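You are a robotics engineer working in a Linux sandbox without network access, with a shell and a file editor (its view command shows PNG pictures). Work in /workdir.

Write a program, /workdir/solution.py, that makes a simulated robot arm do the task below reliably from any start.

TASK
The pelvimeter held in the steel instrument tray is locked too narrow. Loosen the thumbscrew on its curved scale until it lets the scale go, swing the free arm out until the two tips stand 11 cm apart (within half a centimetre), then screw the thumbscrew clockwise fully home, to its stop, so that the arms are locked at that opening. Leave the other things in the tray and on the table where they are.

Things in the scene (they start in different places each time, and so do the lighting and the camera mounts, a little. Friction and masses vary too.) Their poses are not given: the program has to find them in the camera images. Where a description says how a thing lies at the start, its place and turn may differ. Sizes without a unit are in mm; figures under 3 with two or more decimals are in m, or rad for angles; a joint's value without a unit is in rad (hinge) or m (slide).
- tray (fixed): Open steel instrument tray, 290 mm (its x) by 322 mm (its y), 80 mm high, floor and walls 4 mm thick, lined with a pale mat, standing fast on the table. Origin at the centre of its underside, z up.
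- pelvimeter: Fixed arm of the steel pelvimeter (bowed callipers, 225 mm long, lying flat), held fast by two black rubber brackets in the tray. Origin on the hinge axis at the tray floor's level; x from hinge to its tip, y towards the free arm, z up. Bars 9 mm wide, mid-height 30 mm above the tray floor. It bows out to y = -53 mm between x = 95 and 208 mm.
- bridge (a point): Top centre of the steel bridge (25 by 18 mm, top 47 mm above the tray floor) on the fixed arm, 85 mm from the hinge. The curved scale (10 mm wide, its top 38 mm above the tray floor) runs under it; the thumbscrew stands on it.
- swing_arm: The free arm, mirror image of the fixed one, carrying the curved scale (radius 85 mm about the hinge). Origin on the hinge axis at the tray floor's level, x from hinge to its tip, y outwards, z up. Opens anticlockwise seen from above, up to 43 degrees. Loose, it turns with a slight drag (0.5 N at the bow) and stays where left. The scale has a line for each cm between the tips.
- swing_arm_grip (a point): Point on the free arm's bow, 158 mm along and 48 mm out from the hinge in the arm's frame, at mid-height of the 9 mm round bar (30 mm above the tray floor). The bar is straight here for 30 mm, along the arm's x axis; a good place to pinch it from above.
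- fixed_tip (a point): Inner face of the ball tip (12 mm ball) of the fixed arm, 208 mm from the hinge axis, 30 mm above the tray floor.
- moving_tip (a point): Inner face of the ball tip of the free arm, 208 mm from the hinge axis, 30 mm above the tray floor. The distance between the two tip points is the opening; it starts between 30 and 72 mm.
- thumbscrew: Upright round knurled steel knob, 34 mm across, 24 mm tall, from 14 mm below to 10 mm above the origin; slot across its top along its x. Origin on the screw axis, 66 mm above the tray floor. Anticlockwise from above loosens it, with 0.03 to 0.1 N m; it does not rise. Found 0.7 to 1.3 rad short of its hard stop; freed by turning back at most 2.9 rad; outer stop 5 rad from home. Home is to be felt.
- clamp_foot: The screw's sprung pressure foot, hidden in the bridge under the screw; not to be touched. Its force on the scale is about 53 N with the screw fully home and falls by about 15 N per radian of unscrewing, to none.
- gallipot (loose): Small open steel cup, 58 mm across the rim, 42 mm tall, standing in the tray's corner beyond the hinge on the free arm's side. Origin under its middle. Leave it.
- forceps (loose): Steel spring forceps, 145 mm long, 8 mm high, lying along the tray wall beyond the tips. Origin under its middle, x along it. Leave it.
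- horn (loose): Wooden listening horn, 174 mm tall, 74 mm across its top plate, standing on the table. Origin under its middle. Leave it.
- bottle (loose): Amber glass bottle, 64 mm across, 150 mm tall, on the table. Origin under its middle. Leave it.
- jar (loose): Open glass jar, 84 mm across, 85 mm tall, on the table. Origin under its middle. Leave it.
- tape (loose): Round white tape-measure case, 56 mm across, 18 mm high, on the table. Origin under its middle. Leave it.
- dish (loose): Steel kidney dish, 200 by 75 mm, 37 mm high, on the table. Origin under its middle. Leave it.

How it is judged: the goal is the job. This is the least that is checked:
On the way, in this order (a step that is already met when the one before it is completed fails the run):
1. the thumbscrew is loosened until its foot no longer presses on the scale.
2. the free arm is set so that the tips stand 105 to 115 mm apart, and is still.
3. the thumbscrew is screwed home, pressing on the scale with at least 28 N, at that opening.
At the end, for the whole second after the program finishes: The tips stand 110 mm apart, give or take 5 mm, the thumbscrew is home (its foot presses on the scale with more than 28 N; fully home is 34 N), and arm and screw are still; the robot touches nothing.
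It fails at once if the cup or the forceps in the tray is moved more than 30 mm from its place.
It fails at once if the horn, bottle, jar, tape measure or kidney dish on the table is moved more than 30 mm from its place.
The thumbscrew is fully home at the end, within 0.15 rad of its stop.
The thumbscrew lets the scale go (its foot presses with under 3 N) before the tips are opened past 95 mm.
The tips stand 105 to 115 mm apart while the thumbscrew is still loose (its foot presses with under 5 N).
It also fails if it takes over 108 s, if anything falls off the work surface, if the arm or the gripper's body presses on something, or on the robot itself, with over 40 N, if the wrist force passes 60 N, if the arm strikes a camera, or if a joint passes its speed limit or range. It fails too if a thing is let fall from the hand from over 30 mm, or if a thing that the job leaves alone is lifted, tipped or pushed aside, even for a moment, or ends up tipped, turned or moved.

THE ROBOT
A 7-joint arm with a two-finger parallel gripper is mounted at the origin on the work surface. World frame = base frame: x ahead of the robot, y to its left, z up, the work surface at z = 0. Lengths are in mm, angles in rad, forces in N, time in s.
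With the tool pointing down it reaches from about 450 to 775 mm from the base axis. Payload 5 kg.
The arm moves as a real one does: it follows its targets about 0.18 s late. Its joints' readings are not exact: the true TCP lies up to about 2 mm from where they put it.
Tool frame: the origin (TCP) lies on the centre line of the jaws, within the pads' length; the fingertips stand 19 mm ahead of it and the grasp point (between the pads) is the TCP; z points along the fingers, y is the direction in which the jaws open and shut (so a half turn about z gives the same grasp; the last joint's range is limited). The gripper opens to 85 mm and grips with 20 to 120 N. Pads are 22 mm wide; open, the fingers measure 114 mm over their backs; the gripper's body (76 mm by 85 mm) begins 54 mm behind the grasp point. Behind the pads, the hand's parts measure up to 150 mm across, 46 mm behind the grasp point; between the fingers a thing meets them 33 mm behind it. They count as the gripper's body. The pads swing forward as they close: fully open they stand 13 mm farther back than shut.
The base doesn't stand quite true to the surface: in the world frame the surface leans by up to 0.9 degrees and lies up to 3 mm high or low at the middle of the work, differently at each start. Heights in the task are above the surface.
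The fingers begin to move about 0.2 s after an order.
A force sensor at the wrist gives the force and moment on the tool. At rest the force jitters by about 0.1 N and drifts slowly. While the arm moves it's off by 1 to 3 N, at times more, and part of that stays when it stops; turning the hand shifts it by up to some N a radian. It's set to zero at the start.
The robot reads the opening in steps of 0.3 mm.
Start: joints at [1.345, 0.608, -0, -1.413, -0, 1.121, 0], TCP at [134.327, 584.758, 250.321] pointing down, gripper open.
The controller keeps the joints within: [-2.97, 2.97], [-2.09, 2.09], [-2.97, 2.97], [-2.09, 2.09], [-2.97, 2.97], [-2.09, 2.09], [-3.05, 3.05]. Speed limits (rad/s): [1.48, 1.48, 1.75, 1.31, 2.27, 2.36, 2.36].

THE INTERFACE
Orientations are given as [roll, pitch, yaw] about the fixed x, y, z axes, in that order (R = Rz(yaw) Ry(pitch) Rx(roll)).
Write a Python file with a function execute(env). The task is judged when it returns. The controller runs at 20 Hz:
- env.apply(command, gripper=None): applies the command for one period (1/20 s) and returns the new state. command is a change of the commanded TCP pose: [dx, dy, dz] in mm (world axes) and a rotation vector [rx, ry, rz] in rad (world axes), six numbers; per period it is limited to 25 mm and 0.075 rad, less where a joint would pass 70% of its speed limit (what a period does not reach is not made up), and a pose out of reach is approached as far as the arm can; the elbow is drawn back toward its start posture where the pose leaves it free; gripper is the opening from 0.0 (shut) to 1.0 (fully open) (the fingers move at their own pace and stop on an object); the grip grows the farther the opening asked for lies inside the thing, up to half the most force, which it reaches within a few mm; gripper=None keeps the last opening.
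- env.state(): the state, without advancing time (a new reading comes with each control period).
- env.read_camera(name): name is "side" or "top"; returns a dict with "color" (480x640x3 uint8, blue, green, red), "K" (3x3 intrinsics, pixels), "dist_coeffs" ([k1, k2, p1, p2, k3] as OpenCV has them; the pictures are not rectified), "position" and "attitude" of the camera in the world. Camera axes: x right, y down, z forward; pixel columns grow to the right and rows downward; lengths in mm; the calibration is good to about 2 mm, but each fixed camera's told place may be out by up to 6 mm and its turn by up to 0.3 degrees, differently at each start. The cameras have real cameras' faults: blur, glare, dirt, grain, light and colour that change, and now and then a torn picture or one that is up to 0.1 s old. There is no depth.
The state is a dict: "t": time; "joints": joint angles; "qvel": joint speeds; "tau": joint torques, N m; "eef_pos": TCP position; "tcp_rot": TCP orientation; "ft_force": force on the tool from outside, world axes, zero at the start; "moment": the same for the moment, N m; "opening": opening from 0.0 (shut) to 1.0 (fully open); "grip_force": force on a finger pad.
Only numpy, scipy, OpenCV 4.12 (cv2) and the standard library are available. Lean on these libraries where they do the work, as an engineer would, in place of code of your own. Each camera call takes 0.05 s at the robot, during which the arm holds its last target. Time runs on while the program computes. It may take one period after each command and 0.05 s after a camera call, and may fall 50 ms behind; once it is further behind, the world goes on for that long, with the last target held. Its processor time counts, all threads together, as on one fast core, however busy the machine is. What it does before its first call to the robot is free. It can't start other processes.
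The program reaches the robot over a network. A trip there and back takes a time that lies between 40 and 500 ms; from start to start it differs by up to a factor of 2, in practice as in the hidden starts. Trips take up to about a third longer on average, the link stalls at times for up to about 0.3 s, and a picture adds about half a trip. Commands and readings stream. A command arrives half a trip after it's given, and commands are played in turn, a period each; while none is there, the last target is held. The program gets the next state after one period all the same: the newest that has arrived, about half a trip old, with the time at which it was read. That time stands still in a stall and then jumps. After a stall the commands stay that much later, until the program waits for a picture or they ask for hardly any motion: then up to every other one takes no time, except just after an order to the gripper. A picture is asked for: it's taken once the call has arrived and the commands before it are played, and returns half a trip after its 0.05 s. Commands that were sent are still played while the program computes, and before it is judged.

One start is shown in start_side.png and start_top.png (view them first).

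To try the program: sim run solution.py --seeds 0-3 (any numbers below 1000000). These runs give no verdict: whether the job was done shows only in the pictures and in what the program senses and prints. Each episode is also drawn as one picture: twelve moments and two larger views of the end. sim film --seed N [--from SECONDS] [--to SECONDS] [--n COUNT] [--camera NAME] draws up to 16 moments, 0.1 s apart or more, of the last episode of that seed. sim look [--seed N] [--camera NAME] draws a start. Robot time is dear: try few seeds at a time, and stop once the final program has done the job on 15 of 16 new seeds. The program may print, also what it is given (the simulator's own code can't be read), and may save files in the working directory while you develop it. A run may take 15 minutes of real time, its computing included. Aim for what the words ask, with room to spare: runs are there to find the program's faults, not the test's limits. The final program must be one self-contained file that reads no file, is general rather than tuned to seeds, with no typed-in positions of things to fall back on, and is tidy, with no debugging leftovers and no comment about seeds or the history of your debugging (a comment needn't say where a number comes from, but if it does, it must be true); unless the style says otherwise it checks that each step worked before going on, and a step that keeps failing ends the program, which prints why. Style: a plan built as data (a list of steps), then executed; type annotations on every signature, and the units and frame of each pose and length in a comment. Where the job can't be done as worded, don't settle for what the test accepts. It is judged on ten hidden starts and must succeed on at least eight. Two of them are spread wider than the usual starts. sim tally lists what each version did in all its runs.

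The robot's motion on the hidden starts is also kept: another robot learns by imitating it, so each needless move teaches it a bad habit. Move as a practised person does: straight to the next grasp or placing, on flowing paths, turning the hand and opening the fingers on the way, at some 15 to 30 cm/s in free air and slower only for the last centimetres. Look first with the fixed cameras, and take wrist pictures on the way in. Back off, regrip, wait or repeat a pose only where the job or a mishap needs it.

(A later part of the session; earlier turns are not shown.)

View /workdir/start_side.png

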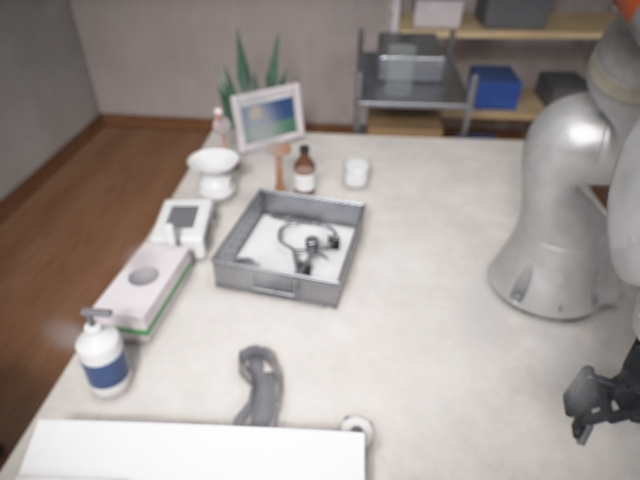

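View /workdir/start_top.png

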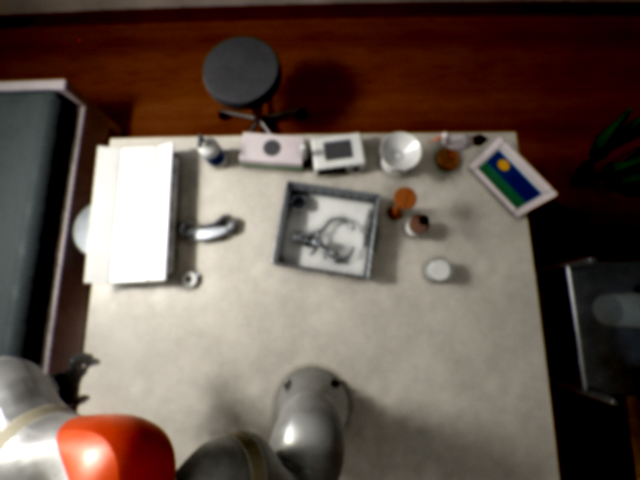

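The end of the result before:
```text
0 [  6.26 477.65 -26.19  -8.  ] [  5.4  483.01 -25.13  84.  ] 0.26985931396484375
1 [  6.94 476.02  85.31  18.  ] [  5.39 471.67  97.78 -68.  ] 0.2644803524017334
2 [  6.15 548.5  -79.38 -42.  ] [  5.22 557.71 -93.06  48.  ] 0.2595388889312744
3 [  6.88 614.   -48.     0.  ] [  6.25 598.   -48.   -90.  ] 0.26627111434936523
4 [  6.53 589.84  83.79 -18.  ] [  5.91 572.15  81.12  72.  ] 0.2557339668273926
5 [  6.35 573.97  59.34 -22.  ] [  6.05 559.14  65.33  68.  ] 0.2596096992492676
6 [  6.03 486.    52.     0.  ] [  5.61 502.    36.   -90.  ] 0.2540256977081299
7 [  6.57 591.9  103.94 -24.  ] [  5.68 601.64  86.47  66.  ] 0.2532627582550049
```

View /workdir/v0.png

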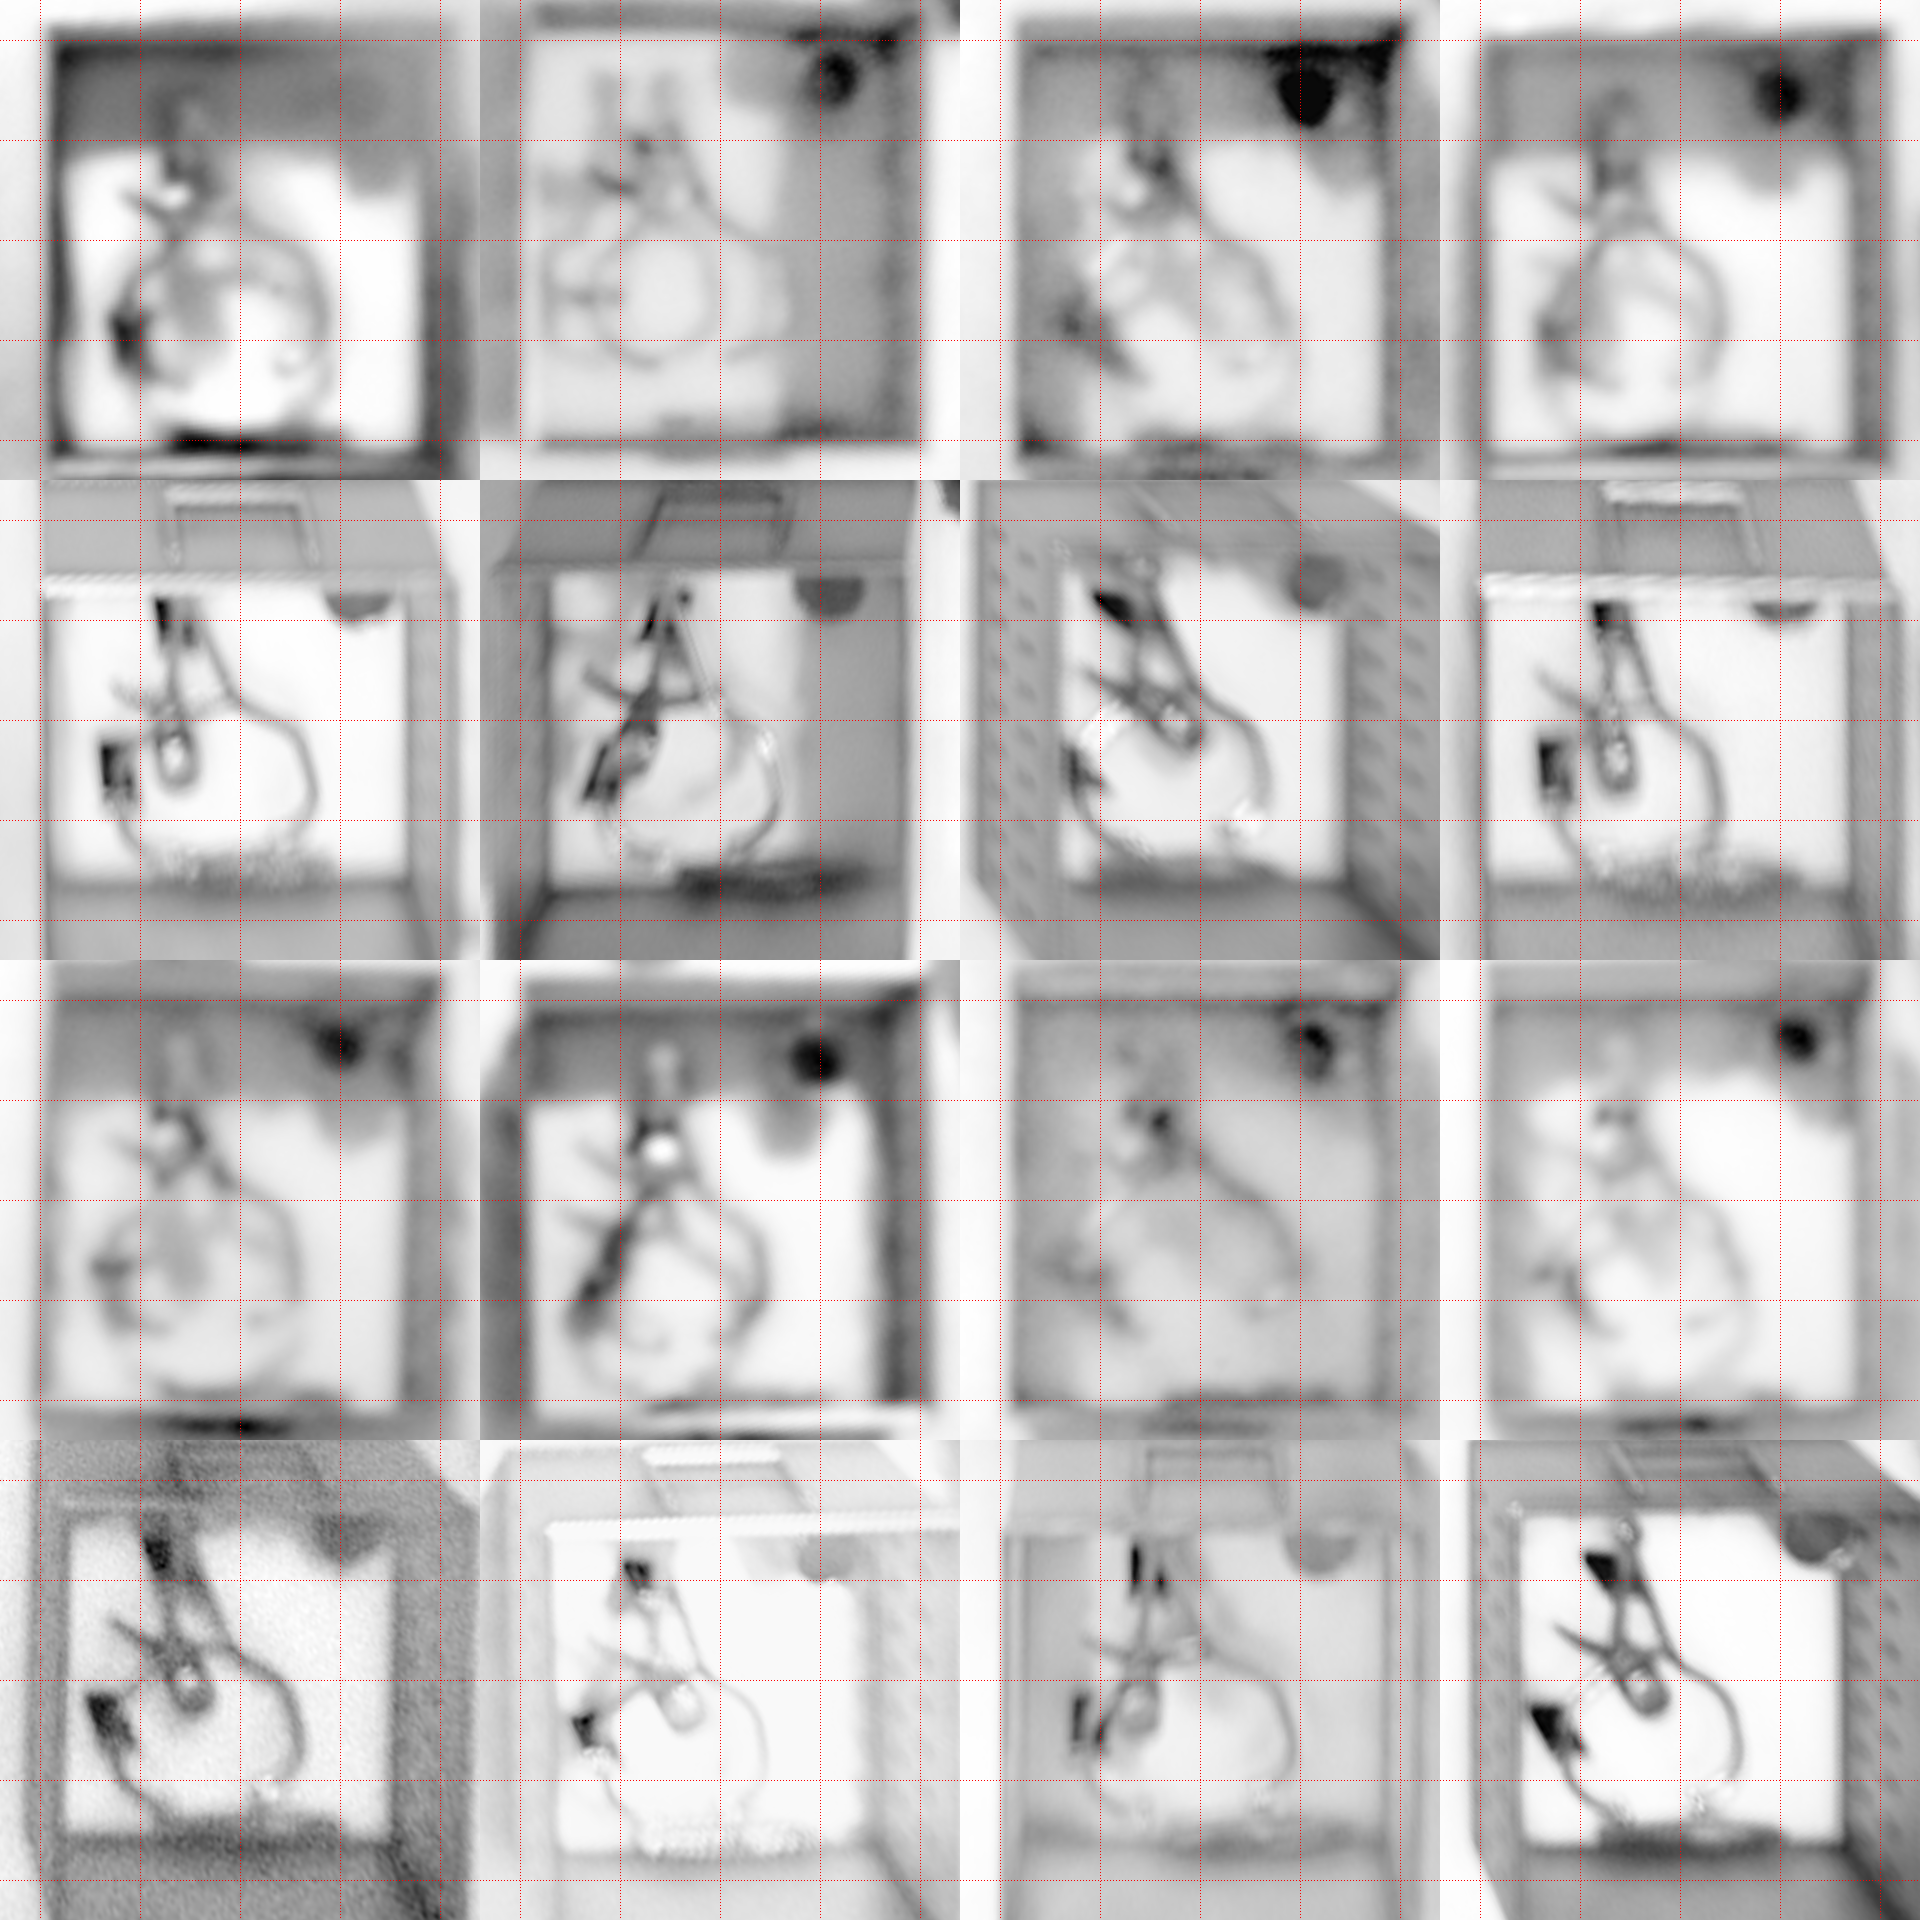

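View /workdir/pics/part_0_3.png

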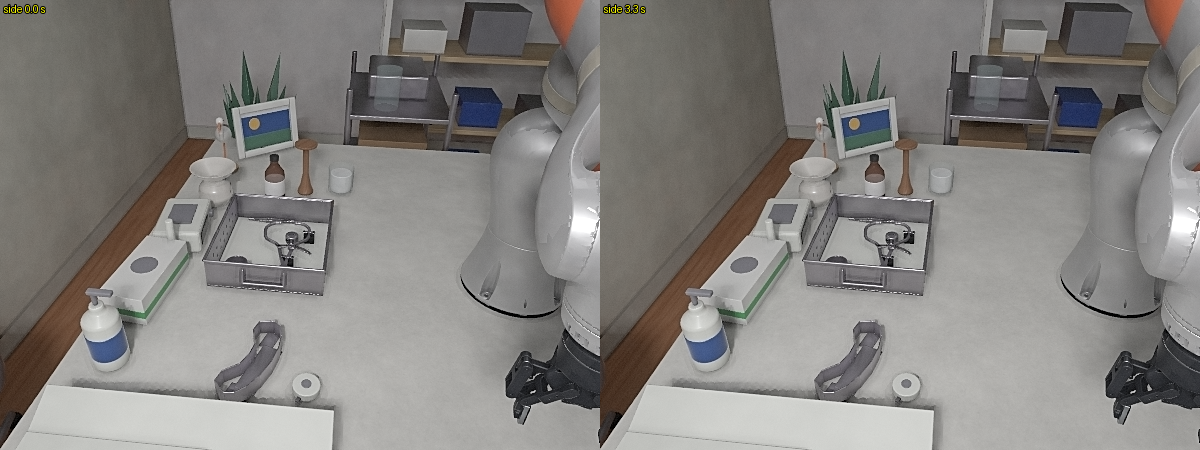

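```bash
cd /workdir; sed -i 's/range(3)/range(1)/; /print/d' grab.py; for s in $(seq 8 31); do sim run grab.py --seeds $s | head -1; done | tail -3; ls data | wc -l
cat > tray1.py <<'E'
from tray0 import *
from scipy.optimize import least_squares
def toW(p,P):
    P=np.asarray(P,float);c,s=np.cos(p[2]),np.sin(p[2])
    return np.stack([p[0]+c*P[...,0]-s*P[...,1],p[1]+s*P[...,0]+c*P[...,1],P[...,2]],-1)
def toL(p,P):
    P=np.asarray(P,float)-[p[0],p[1],0];c,s=np.cos(p[2]),np.sin(p[2])
    return np.stack([c*P[...,0]+s*P[...,1],-s*P[...,0]+c*P[...,1],P[...,2]],-1)
def edges(c,p):
    eye=toL(p,c['position']); E=[]
    for ax,(h,o) in enumerate([(W,L),(L,W)]):
        for sg in (-1,1):
            t=np.linspace(-o+12,o-12,40)
            def line(d,z):
                P=np.zeros((40,3));P[:,ax]=sg*d;P[:,1-ax]=t;P[:,2]=z;return P
            n=np.zeros(3);n[ax]=sg
            if sg*eye[ax]>h: E+= [(line(h,0),n,'base'),(line(h-4,80),n,'rimin')]
            else:
                E.append((line(h,80),n,'rimout'))
                P=line(h-4,5); Q=P+(eye-P)*(75/(eye[2]-5)); v=(abs(Q[:,0])<W-8)&(abs(Q[:,1])<L-8)|((abs(Q[:,1-ax])<o-8))
                if v.sum()>8: E.append((P[v],n,'floor'))
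    return E
def refine(c,p,dbg=None):
    p=np.array(p,float)
    g=cv2.GaussianBlur(c['g'],(0,0),0.7)
    for rng in (4,2.5,1.5):
        PP=[];NN=[];TT=[];WW=[];ID=[]
        for i,(P,n,kind) in enumerate(edges(c,p)):
            uv=proj(c,toW(p,P)); t=np.gradient(uv,axis=0); nn=np.stack([-t[:,1],t[:,0]],1); nn/=np.linalg.norm(nn,axis=1)[:,None]
            out=proj(c,toW(p,P+n))-uv; nn*=np.sign((out*nn).sum(1))[:,None]
            s=np.arange(-rng,rng+.01,.1); q=uv[:,None]+s[None,:,None]*nn[:,None]
            pr=map_coordinates(g,[q[...,1],q[...,0]],order=3,prefilter=False); d=np.gradient(pr,axis=1)*10*(1 if kind in('base','rimout') else -1)
            d=cv2.blur(d,(1,3))
            j=d.argmax(1); ok=(j>0)&(j<len(s)-1); w=np.clip(d.max(1),0,0.1)*ok*10
            PP.append(P);NN.append(nn);TT.append(uv+s[j,None]*nn);WW.append(w);ID.append(np.full(len(P),i))
        PP,NN,TT,WW,ID=map(np.concatenate,(PP,NN,TT,WW,ID)); ne=ID.max()+1
        f=lambda x:np.r_[WW*(((proj(c,toW(x,PP))-TT)*NN).sum(1)+x[3:][ID]),x[3:]*1.0]
        r=least_squares(f,np.r_[p,np.zeros(ne)],loss='soft_l1',f_scale=0.2,x_scale=np.r_[1,1,.01,np.ones(ne)]); p=r.x[:3]
    return p,r.x[3:]
if __name__=='__main__':
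  out={}
  for k in range(32):
    cams=load(k); b=coarse(cams); _,x,y,a=b[0]
    ps=[refine(c,[x,y,np.radians(a)]) for c in cams]; out[k]=[p[0] for p in ps]
    print(k,np.round(b[0],1),round([x for x in b if abs(x[3]-b[0][3])>10][0][0],1),np.round((ps[0][0]-ps[1][0])*[1,1,57.3],2),np.round(ps[0][1],1),np.round(ps[1][1],1))
  pickle.dump(out,open('trays.pkl','wb'))
E
python3 tray1.py
```

```text
seed 29: ran (2.16 s)
seed 30: ran (1.99 s)
seed 31: ran (2.27 s)
32
0 [  6.3 477.7 -26.2  -8. ] 5.4 [ 7.75 -4.16 -0.27] [ 1.3 -0.8  0.4 -1.2 -0.8  0.  -0.8  0. ] [ 0.3 -0.3  0.9 -1.3 -1.2  0.7  0.  -0. ]
1 [  6.9 476.   85.3  18. ] 5.4 [-10.16   2.65  -0.99] [ 0.   0.   1.2 -0.8  0.5 -0.9  0.7 -0.2] [ 0.2 -0.6  0.  -0.5  0.2  0.4  0.9 -0. ]
2 [  6.2 548.5 -79.4 -42. ] 5.2 [ 6.81 -6.89  0.23] [ 0.  -0.2  0.1 -0.6 -0.3 -0.  -0.6  0. ] [-1.2  0.2 -0.1 -0.2 -0.6  0.   0.3 -0.6]
3 [  6.9 614.  -48.    0. ] 6.3 [ 3.2  -4.06  1.08] [-0.4  1.   0.2 -0.2  0.2 -0.3  0.   0. ] [-0.3  0.2  0.   1.3 -0.1  0.  -1.3  0.2]
4 [  6.5 589.8  83.8 -18. ] 5.9 [  3.95 -17.67  -1.  ] [ 0.   0.3  0.3  0.   0.  -0.8  0.  -0.5] [ 0.1  0.   0.1 -1.1 -0.6 -0.6  0.  -0.5]
5 [  6.4 574.   59.3 -22. ] 6.1 [ 0.6  -2.44  0.08] [-0.   0.6  0.3  0.  -0.  -0.1 -0.4  0. ] [ 1.1 -0.2  0.3 -0.1 -0.  -0.7 -0.2  0. ]
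6 [  6. 486.  52.   0.] 5.6 [-6.76  5.04 -0.14] [ 0.   0.  -0.1  0.1 -0.2  0.3  0.   0. ] [-0.3 -0.   0.  -0.1  0.5 -0.4  0.1 -0.1]
7 [  6.6 591.9 103.9 -24. ] 5.7 [-9.48 -7.24 -0.2 ] [-1.  -0.  -0.1 -0.2  0.5 -0.4  0.   0. ] [ 0.2  1.1  0.7 -0.3 -0.4 -1.2  0.1 -0.1]
8 [  7.  524.1  26.3   4. ] 5.9 [-1.82 14.73  0.09] [ 0.8 -1.1  0.3 -0.6  0.1 -0.1  0.   0. ] [-0.   0.1 -0.  -0.   0.  -0.2 -0.1  0. ]
9 [  5.9 533.4 -83.1   8. ] 5.8 [-2.8  -9.81  0.13] [ 0.   0.1  0.5 -0.1 -0.1  0.   0.   0. ] [ 0.2 -0.9 -0.3  0.  -0.1 -0.   0.  -0.1]
10 [  6.6 564.   -8.7 -18. ] 5.6 [ 1.36 -3.78 -0.63] [-0.4  0.   0.  -0.7 -0.8  0.  -0.9  0. ] [ 0.3  0.   0.1 -0.7 -0.1 -0.8 -0.3  0.2]
11 [  5.6 550.3   4.   -4. ] 5.1 [ -4.83 -19.64  -0.45] [ 0.  -0.   0.3 -0.1  0.2  0.   0.6 -0. ] [-0.3 -0.  -0.1 -0.  -0.4 -0.1 -0.9  0. ]
12 [  6.7 528.6  63.  -14. ] 5.5 [-3.42 -1.4  -1.31] [-0.   0.4  0.5  0.  -0.   0.1  0.1 -0. ] [ 0.1 -1.6 -0.  -0.6 -1.2  0.4 -0.4  2. ]
13 [  7.2 548.3  60.5  -6. ] 6.1 [-3.2  -6.31 -0.27] [ 0.   0.   1.1 -1.   0.   0.2  1.4 -0.1] [-0.   0.2 -0.2 -0.  -0.  -0.4 -0.   0. ]
14 [   6.5  506.1 -108.3   16. ] 5.7 [-5.31 12.69  0.52] [-0.  -0.  -0.   0.  -0.7  0.2  0.   0. ] [-0.1  0.  -0.4  0.1  0.   0.  -0.5  1.8]
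15 [  6.9 576.4  21.4  -6. ] 6.1 [ -7.54 -13.92   0.16] [ 0.9 -0.3  1.2 -1.1  0.  -0.   0.2 -0.6] [ 0.   1.  -0.  -0.  -0.6  0.5  0.   0.1]
16 [  6.5 522.2 -54.2  -4. ] 5.6 [-9.63 -8.97 -0.07] [-0.   0.4  0.7  0.   0.8  0.7  0.8  0.2] [0.7 0.1 1.5 0.  0.1 0.1 0.2 0. ]
17 [  6.4 501.4 -79.4  -6. ] 6.0 [ 9.19 11.04  0.09] [-0.   0.4  0.5  0.   0.3 -1.1 -0.1  0. ] [ 0.5 -0.9  0.1 -0.1 -0.2 -0.3 -1.2 -0. ]
18 [  6.2 508.4 -21.2  -4. ] 5.7 [2.93 6.56 1.68] [ 0.   0.2  0.3 -0.  -0.1 -0.   0.   0. ] [-0.   0.   0.8 -0.2 -0.  -0.9 -0.2  0. ]
19 [  6.5 554.2 -28.5 -48. ] 5.4 [-11.41   0.99  -0.12] [-0.5 -0.  -0.  -0.8 -0.  -0.2  0.  -0.4] [-0.2  1.3 -0.1 -0.2  0.  -1.3 -0.1  0.5]
20 [   6.2  501.3 -109.8  -22. ] 5.6 [11.52 -3.79  0.12] [ 0.   0.3  0.6 -0.  -0.7  0.  -0.4  0. ] [-0.1  0.9  1.   0.5  0.5 -0.  -0.5  0.3]
21 [  6.9 519.2 129.6 -28. ] 5.7 [ 4.53 -4.84 -0.41] [-1.   0.  -1.1 -0.   1.1 -0.3  1.2 -0.4] [-0.3 -0.  -0.5 -1.2  0.2 -0.3 -0.2  1. ]
22 [  5.8 563.   -6.3   8. ] 5.4 [ 2.52  8.74 -0.63] [-0.4  0.  -0.5  0.  -0.  -0.8 -0.9 -0. ] [ 0.  -0.   0.9 -1.2  0.  -0.9  0.  -0.2]
23 [  6.6 552.4 -14.2 -24. ] 5.6 [ 2.48 -0.57 -0.98] [-0.4  0.   0.  -0.5 -0.9  0.  -0.2  0. ] [-0.3  0.8  0.8  0.1  0.5  0.  -0.4  1.4]
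24 [  6.5 503.8 -50.3 -22. ] 6.0 [ 6.99 -8.89  0.72] [ 0.   0.7  0.   1.2  0.5 -0.   0.   0.7] [-0.1  0.5  0.9  0.2 -0.4 -0.6 -1.2 -0.2]
25 [   6.9  482.6 -124.7  -12. ] 5.8 [ 0.16 12.24  0.29] [-0.   0.1  0.1  0.   0.2 -0.4  0.   0. ] [ 0.   0.2  1.  -0.  -1.7  0.  -0.2  0. ]
26 [  6.2 614.   32.    0. ] 6.0 [-12.01   5.73   0.07] [ 0.4 -0.1  0.8 -0.2 -0.1  0.1  0.   0. ] [ 0.5 -0.2  1.  -0.7  0.  -0.8 -0.2  0. ]
27 [  6.2 592.7  82.3 -20. ] 5.1 [ 3.34 -5.54  0.8 ] [-0.   0.  -0.   0.  -0.  -0.3  0.  -0.7] [ 1.1 -0.5  0.5 -1.1 -0.1 -1.3  0.  -0.4]
28 [  6.5 533.9  95.  -32. ] 5.8 [-13.12  -7.22   0.75] [-0.7  0.  -1.4 -0.   0.3 -0.   0.   0.3] [ 0.1 -0.   0.4 -0.   0.8 -0.8 -0.1 -0. ]
29 [  6.5 531.7  57.7  10. ] 5.8 [ -1.99 -13.23   0.65] [ 0.3 -0.1  0.9 -0.3 -0.1  0.1  0.   0. ] [ 1.5 -0.2 -0.2  0.   0.   1.1  0.   0.1]
30 [  6.5 517.6 -40.8  -6. ] 5.7 [-11.49   5.48   0.12] [ 0.   0.3  0.5  0.  -0.8  0.3  0.   0. ] [ 0.8 -0.2  0.  -0.  -1.   0.5 -0.3  1.5]
31 [  5.9 508.9 -87.6 -18. ] 4.8 [  4.25 -16.3   -0.28] [ 0.4 -1.2  0.3 -0.9 -0.   0.   0.3 -0.2] [ 0.1 -0.   0.   0.2 -0.   0.   0.  -0. ]
```

```bash
cd /workdir; cat > avg.py <<'E'
from tray1 import *
T=pickle.load(open('trays.pkl','rb'))
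g=np.arange(-150,150,0.4); X,Y=np.meshgrid(g,-g); A=[[],[]]
for k in range(32):
    for i,c in enumerate(load(k)):
        uv=proj(c,toW(T[k][i],np.stack([X,Y,X*0+34],-1))).astype(np.float32)
        im=cv2.remap(c['g'],uv[...,0],uv[...,1],cv2.INTER_CUBIC); A[i].append(im)
o=[]
for a in A:
    a=np.array([(i-i.mean())/i.std() for i in a])
    im=cv2.cvtColor(cv2.normalize(np.mean(a,0),None,0,255,cv2.NORM_MINMAX).astype(np.uint8),cv2.COLOR_GRAY2BGR)
    for i in range(0,750,125): im[i,::3]=(0,0,255); im[::3,i]=(0,0,255)
    o.append(im)
cv2.imwrite('v0.png',np.hstack(o))
for i in (0,1):
  t=[]
  for a in A[i]:
    a=np.exp(a);lo,hi=np.percentile(a[80:650,60:600],[0.5,99.5]); im=cv2.cvtColor(np.clip((cv2.resize(a,(250,250))-lo)/(hi-lo)*255,0,255).astype(np.uint8),cv2.COLOR_GRAY2BGR)
    im[::3,87]=(0,0,255);im[167,::3]=(0,0,255);t.append(im)
  cv2.imwrite(f'v{i+1}.png',np.vstack([np.hstack(t[j:j+8]) for j in range(0,32,8)]))
E
python3 avg.py
```

View /workdir/v0.png

View /workdir/v1.png

View /workdir/v2.png

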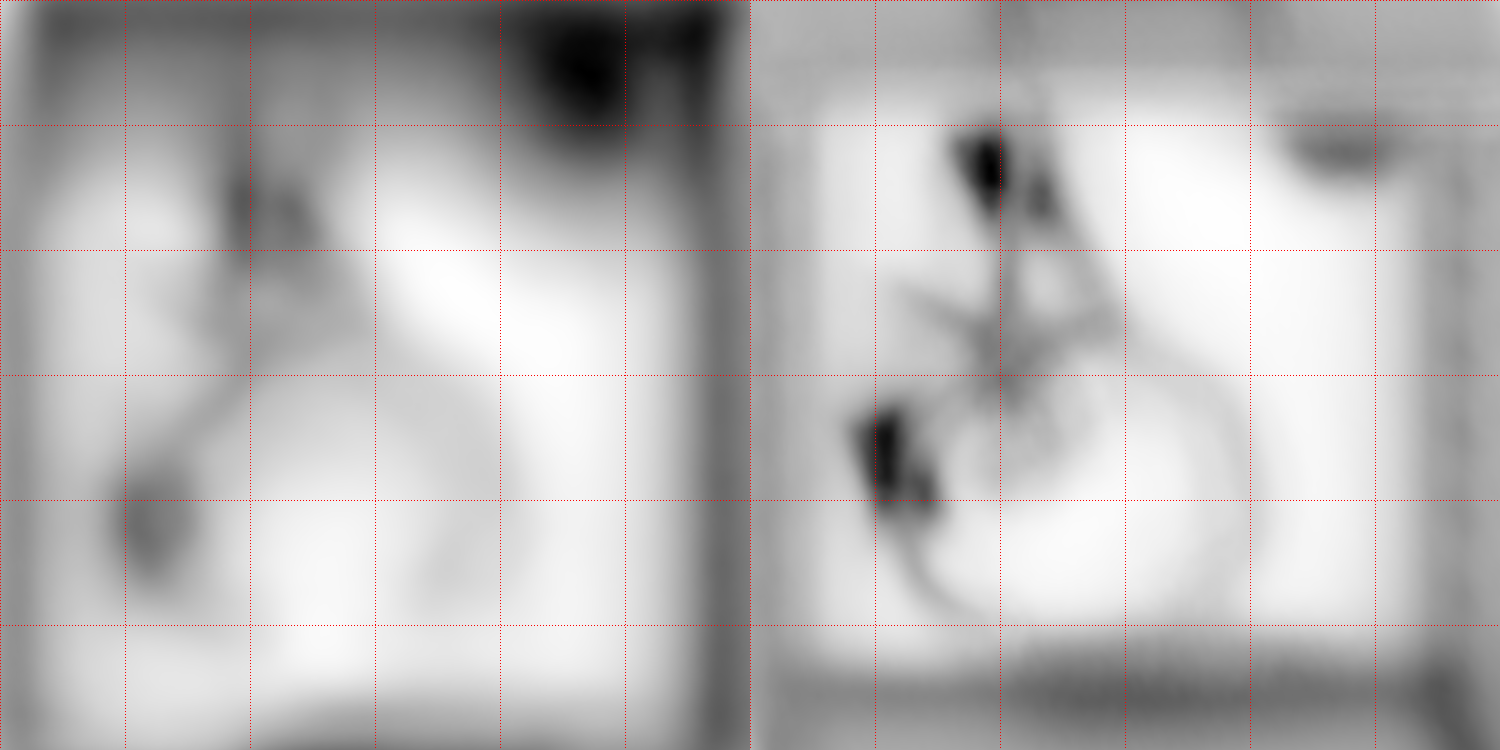

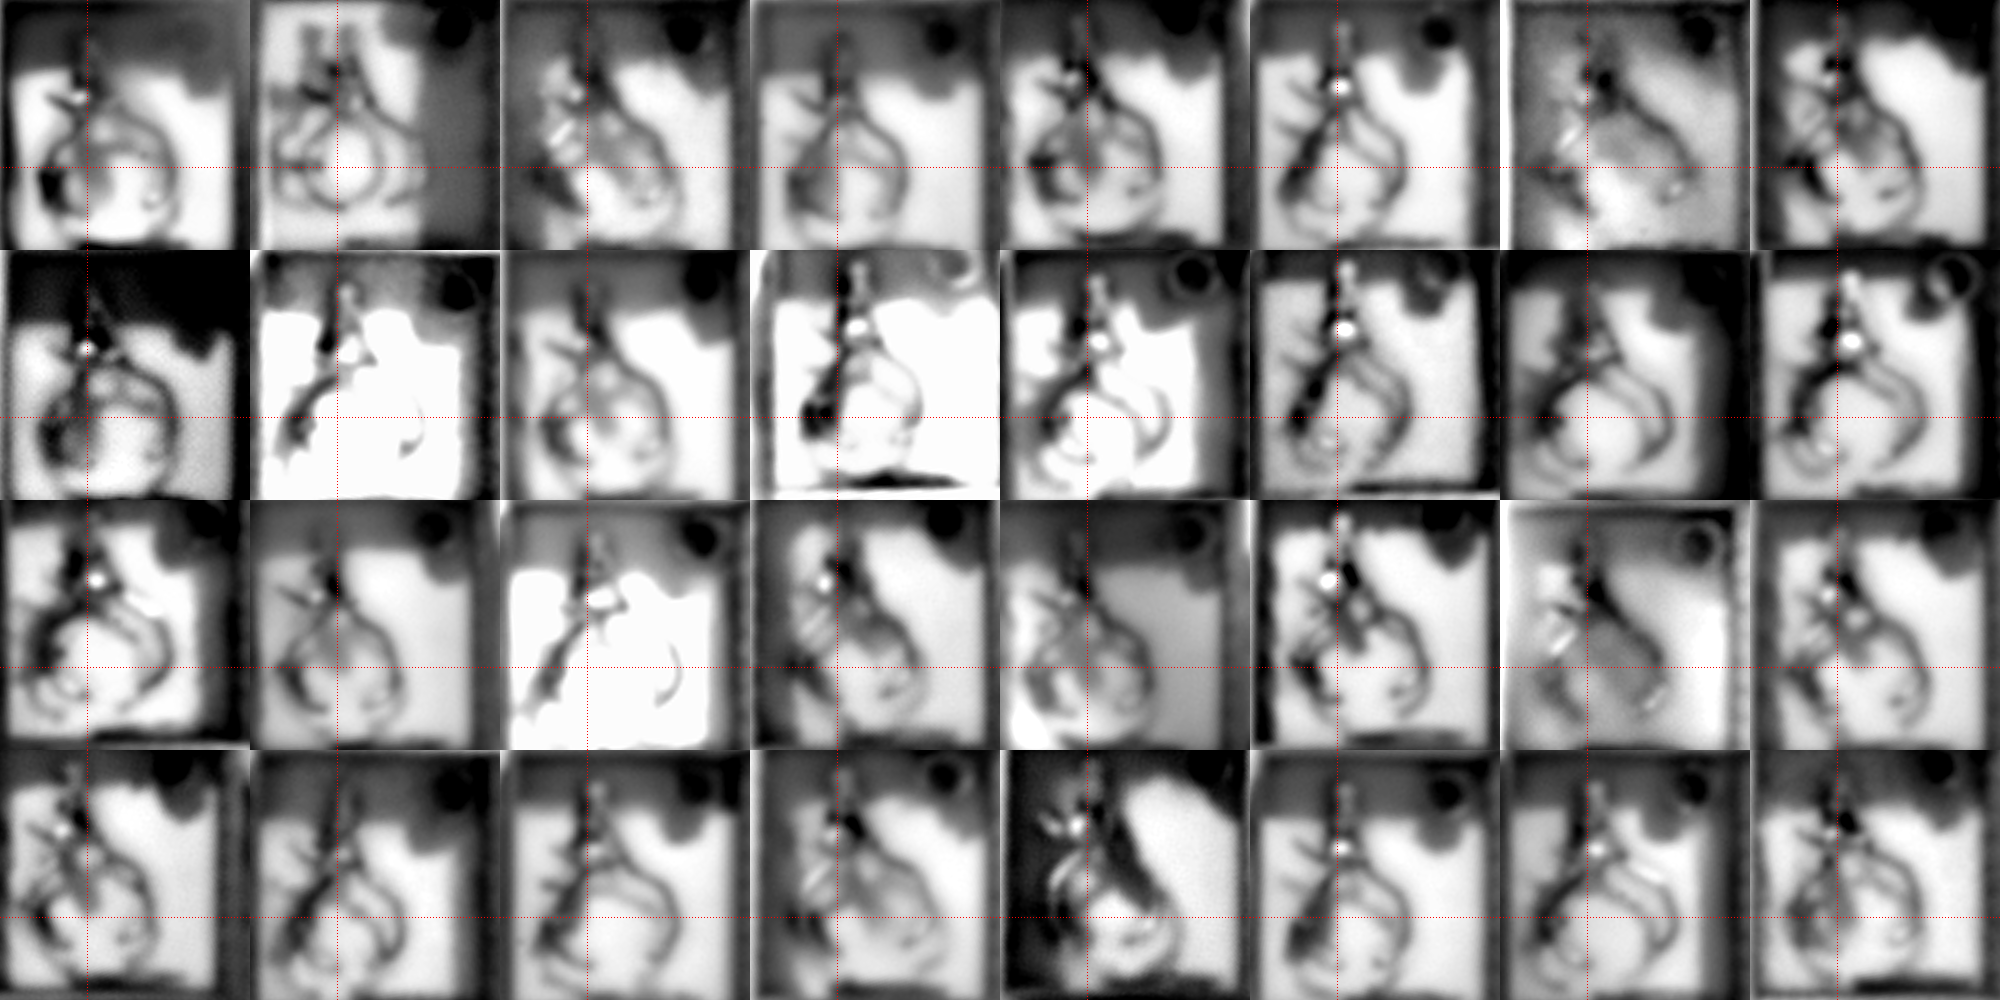

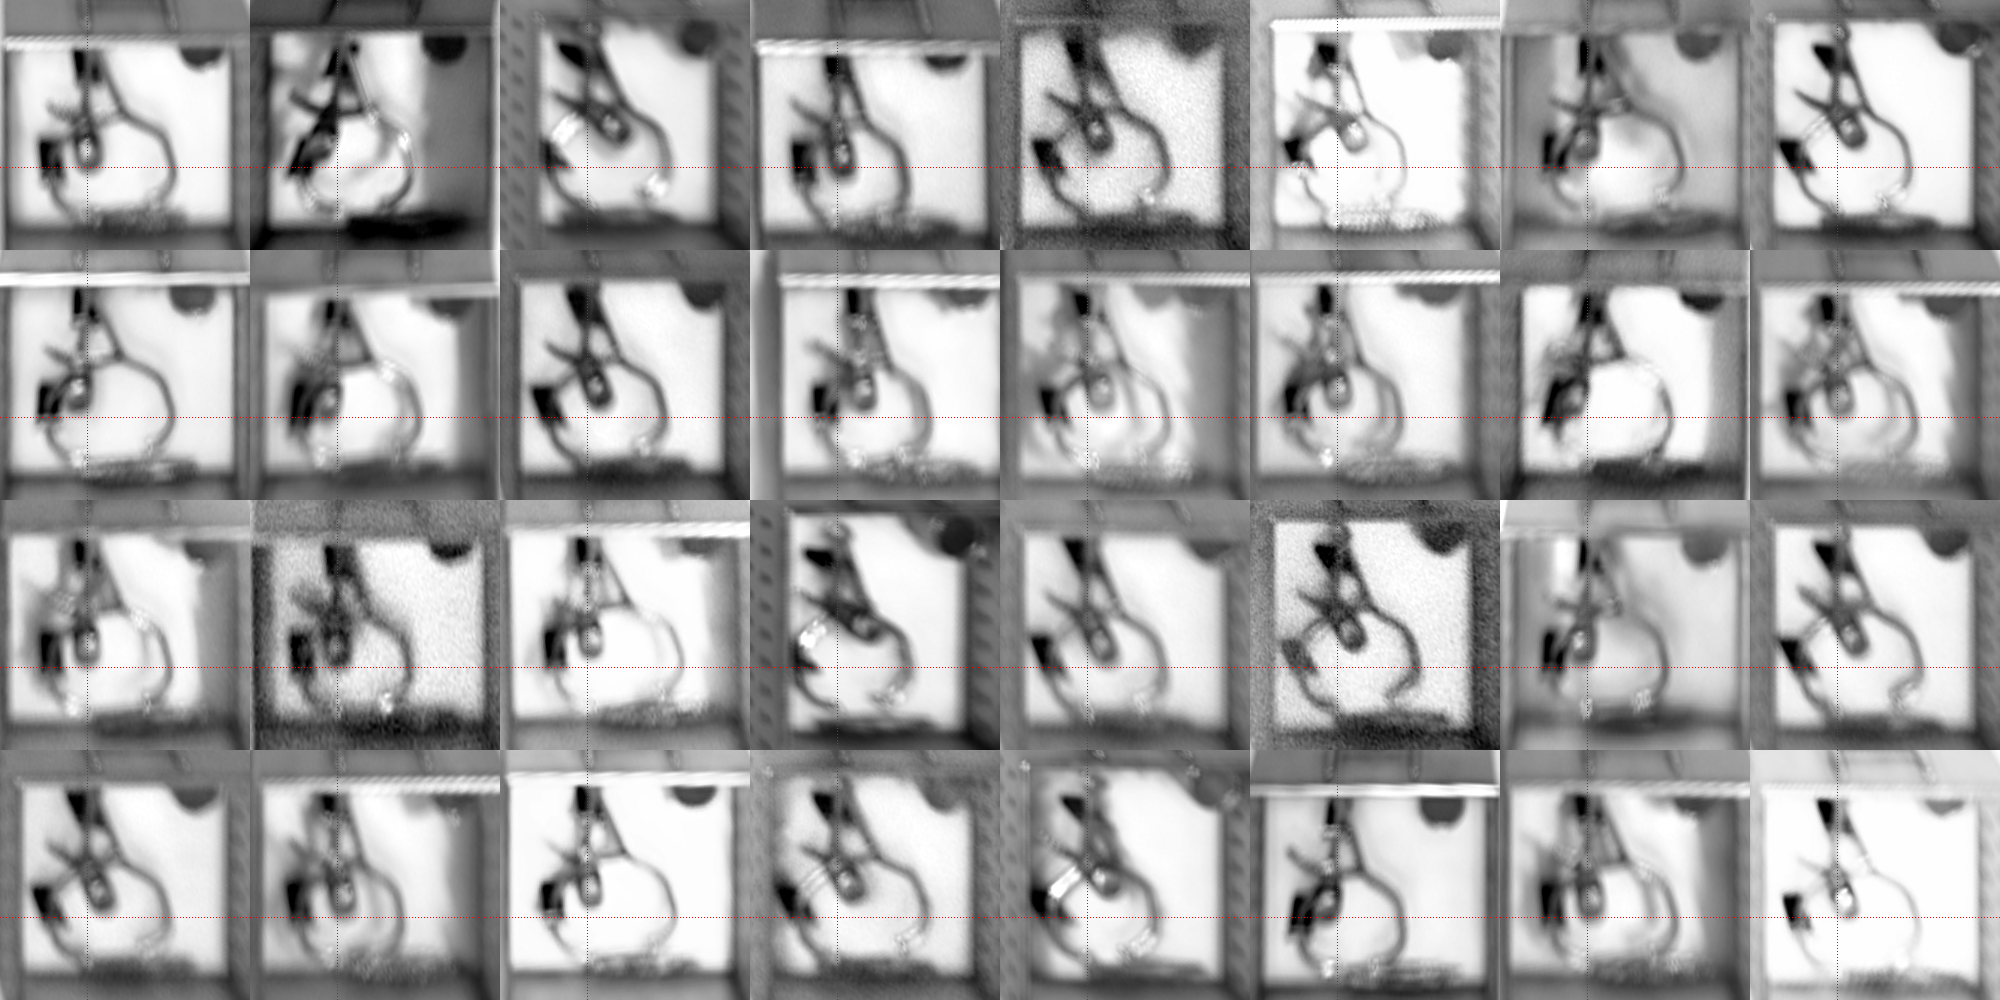

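```bash
cd /workdir; python3 -c "
from util import *
for k in range(8):
  d=pickle.load(open(f'data/g{k}.pkl','rb'))
  for n in (0,1):
    G=[cv2.cvtColor(c['color'],6).astype(np.float32) for c in d[n::2]]; m=np.median(G,0)
    print(k,n,[ (round(float(np.abs(cv2.blur(g-m,(3,3))).mean(1).max()),1),round(float(g.mean()))) +tuple(np.round(cv2.phaseCorrelate(m,g)[0],2).tolist()) for g in G], np.ptp([c['position'] for c in d[n::2]],0))
"
cat > avg2.py <<'E'
from tray1 import *
T=pickle.load(open('trays.pkl','rb'))
res=0.25
gx=np.arange(-120,80,res);gy=np.arange(130,-120,-res); X,Y=np.meshgrid(gx,gy); o=[]
for i in (0,1):
  A=[]
  for k in range(32):
        c=load(k)[i]
        uv=proj(c,toW(T[k][i],np.stack([X,Y,X*0+34],-1))).astype(np.float32)
        im=cv2.remap(c['g'],uv[...,0],uv[...,1],cv2.INTER_CUBIC); im=cv2.GaussianBlur(im,(0,0),4)-cv2.GaussianBlur(im,(0,0),28); A.append(np.tanh(im/im.std()))
  im=cv2.cvtColor(cv2.normalize(np.mean(A,0),None,0,255,cv2.NORM_MINMAX).astype(np.uint8),cv2.COLOR_GRAY2BGR)
  for j in range(40,1000,80): im[j,::4]=(0,0,255)
  for j in range(0,800,80): im[::4,j]=(0,0,255)
  o.append(im)
cv2.imwrite('v0.png',np.hstack(o))
E
python3 avg2.py
```

View /workdir/v0.png

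```text
0 0 [(6.5, 123, -0.03, 0.01), (1.8, 119, -0.01, -0.0), (0.5, 117, 0.01, -0.0), (0.5, 117, -0.01, -0.0), (0.5, 117, 0.01, -0.0), (0.5, 117, 0.01, -0.01)] [0. 0. 0.]
0 1 [(4.1, 147, -0.01, -0.01), (0.2, 150, -0.0, 0.01), (0.2, 150, 0.0, 0.0), (0.2, 150, -0.01, -0.0), (0.2, 150, -0.0, 0.0), (0.2, 150, 0.01, -0.01)] [0. 0. 0.]
1 0 [(0.4, 68, -0.01, -0.0), (0.4, 68, 0.01, -0.0), (1.0, 69, 0.01, 0.0)] [0. 0. 0.]
1 1 [(9.3, 109, 0.01, 0.01), (5.4, 116, -0.01, -0.0), (0.4, 114, 0.01, 0.0)] [0. 0. 0.]
2 0 [(4.3, 65, -0.01, -0.0), (10.0, 66, -0.01, -0.0), (5.5, 63, 0.0, 0.0)] [0. 0. 0.]
2 1 [(0.0, 156, -0.0, 0.0), (3.0, 158, 0.01, -0.0), (5.2, 151, 0.0, 0.0)] [0. 0. 0.]
3 0 [(0.7, 115, -0.0, 0.0), (1.1, 115, 0.0, 0.01), (0.7, 115, -0.0, -0.0)] [0. 0. 0.]
3 1 [(0.5, 88, -0.0, -0.01), (1.2, 87, 0.0, -0.01), (0.4, 88, -0.0, 0.01)] [0. 0. 0.]
4 0 [(0.4, 90, -0.0, -0.0), (7.3, 90, 0.01, 0.01), (0.8, 90, 0.0, 0.01)] [0. 0. 0.]
4 1 [(1.3, 72, 0.0, -0.0), (2.1, 72, -0.01, -0.0), (1.4, 72, 0.0, 0.01)] [0. 0. 0.]
5 0 [(5.1, 122, 0.0, 0.0), (6.9, 112, 0.0, -0.0), (0.0, 118, -0.0, -0.0)] [0. 0. 0.]
5 1 [(3.7, 195, 0.0, -0.0), (0.6, 194, 0.0, 0.0), (3.3, 192, 0.01, 0.01)] [0. 0. 0.]
6 0 [(1.8, 89, -0.0, 0.0), (3.3, 89, -0.01, 0.02), (8.2, 90, 0.01, -0.0)] [0. 0. 0.]
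6 1 [(14.2, 151, -0.0, 0.0), (3.7, 147, -0.01, 0.01), (1.6, 148, -0.0, -0.0)] [0. 0. 0.]
7 0 [(0.7, 108, 0.01, 0.0), (3.7, 109, -0.01, 0.01), (1.9, 107, -0.0, 0.01)] [0. 0. 0.]
7 1 [(2.5, 170, -0.01, 0.01), (8.6, 173, -0.0, -0.0), (6.2, 168, 0.0, -0.0)] [0. 0. 0.]
```

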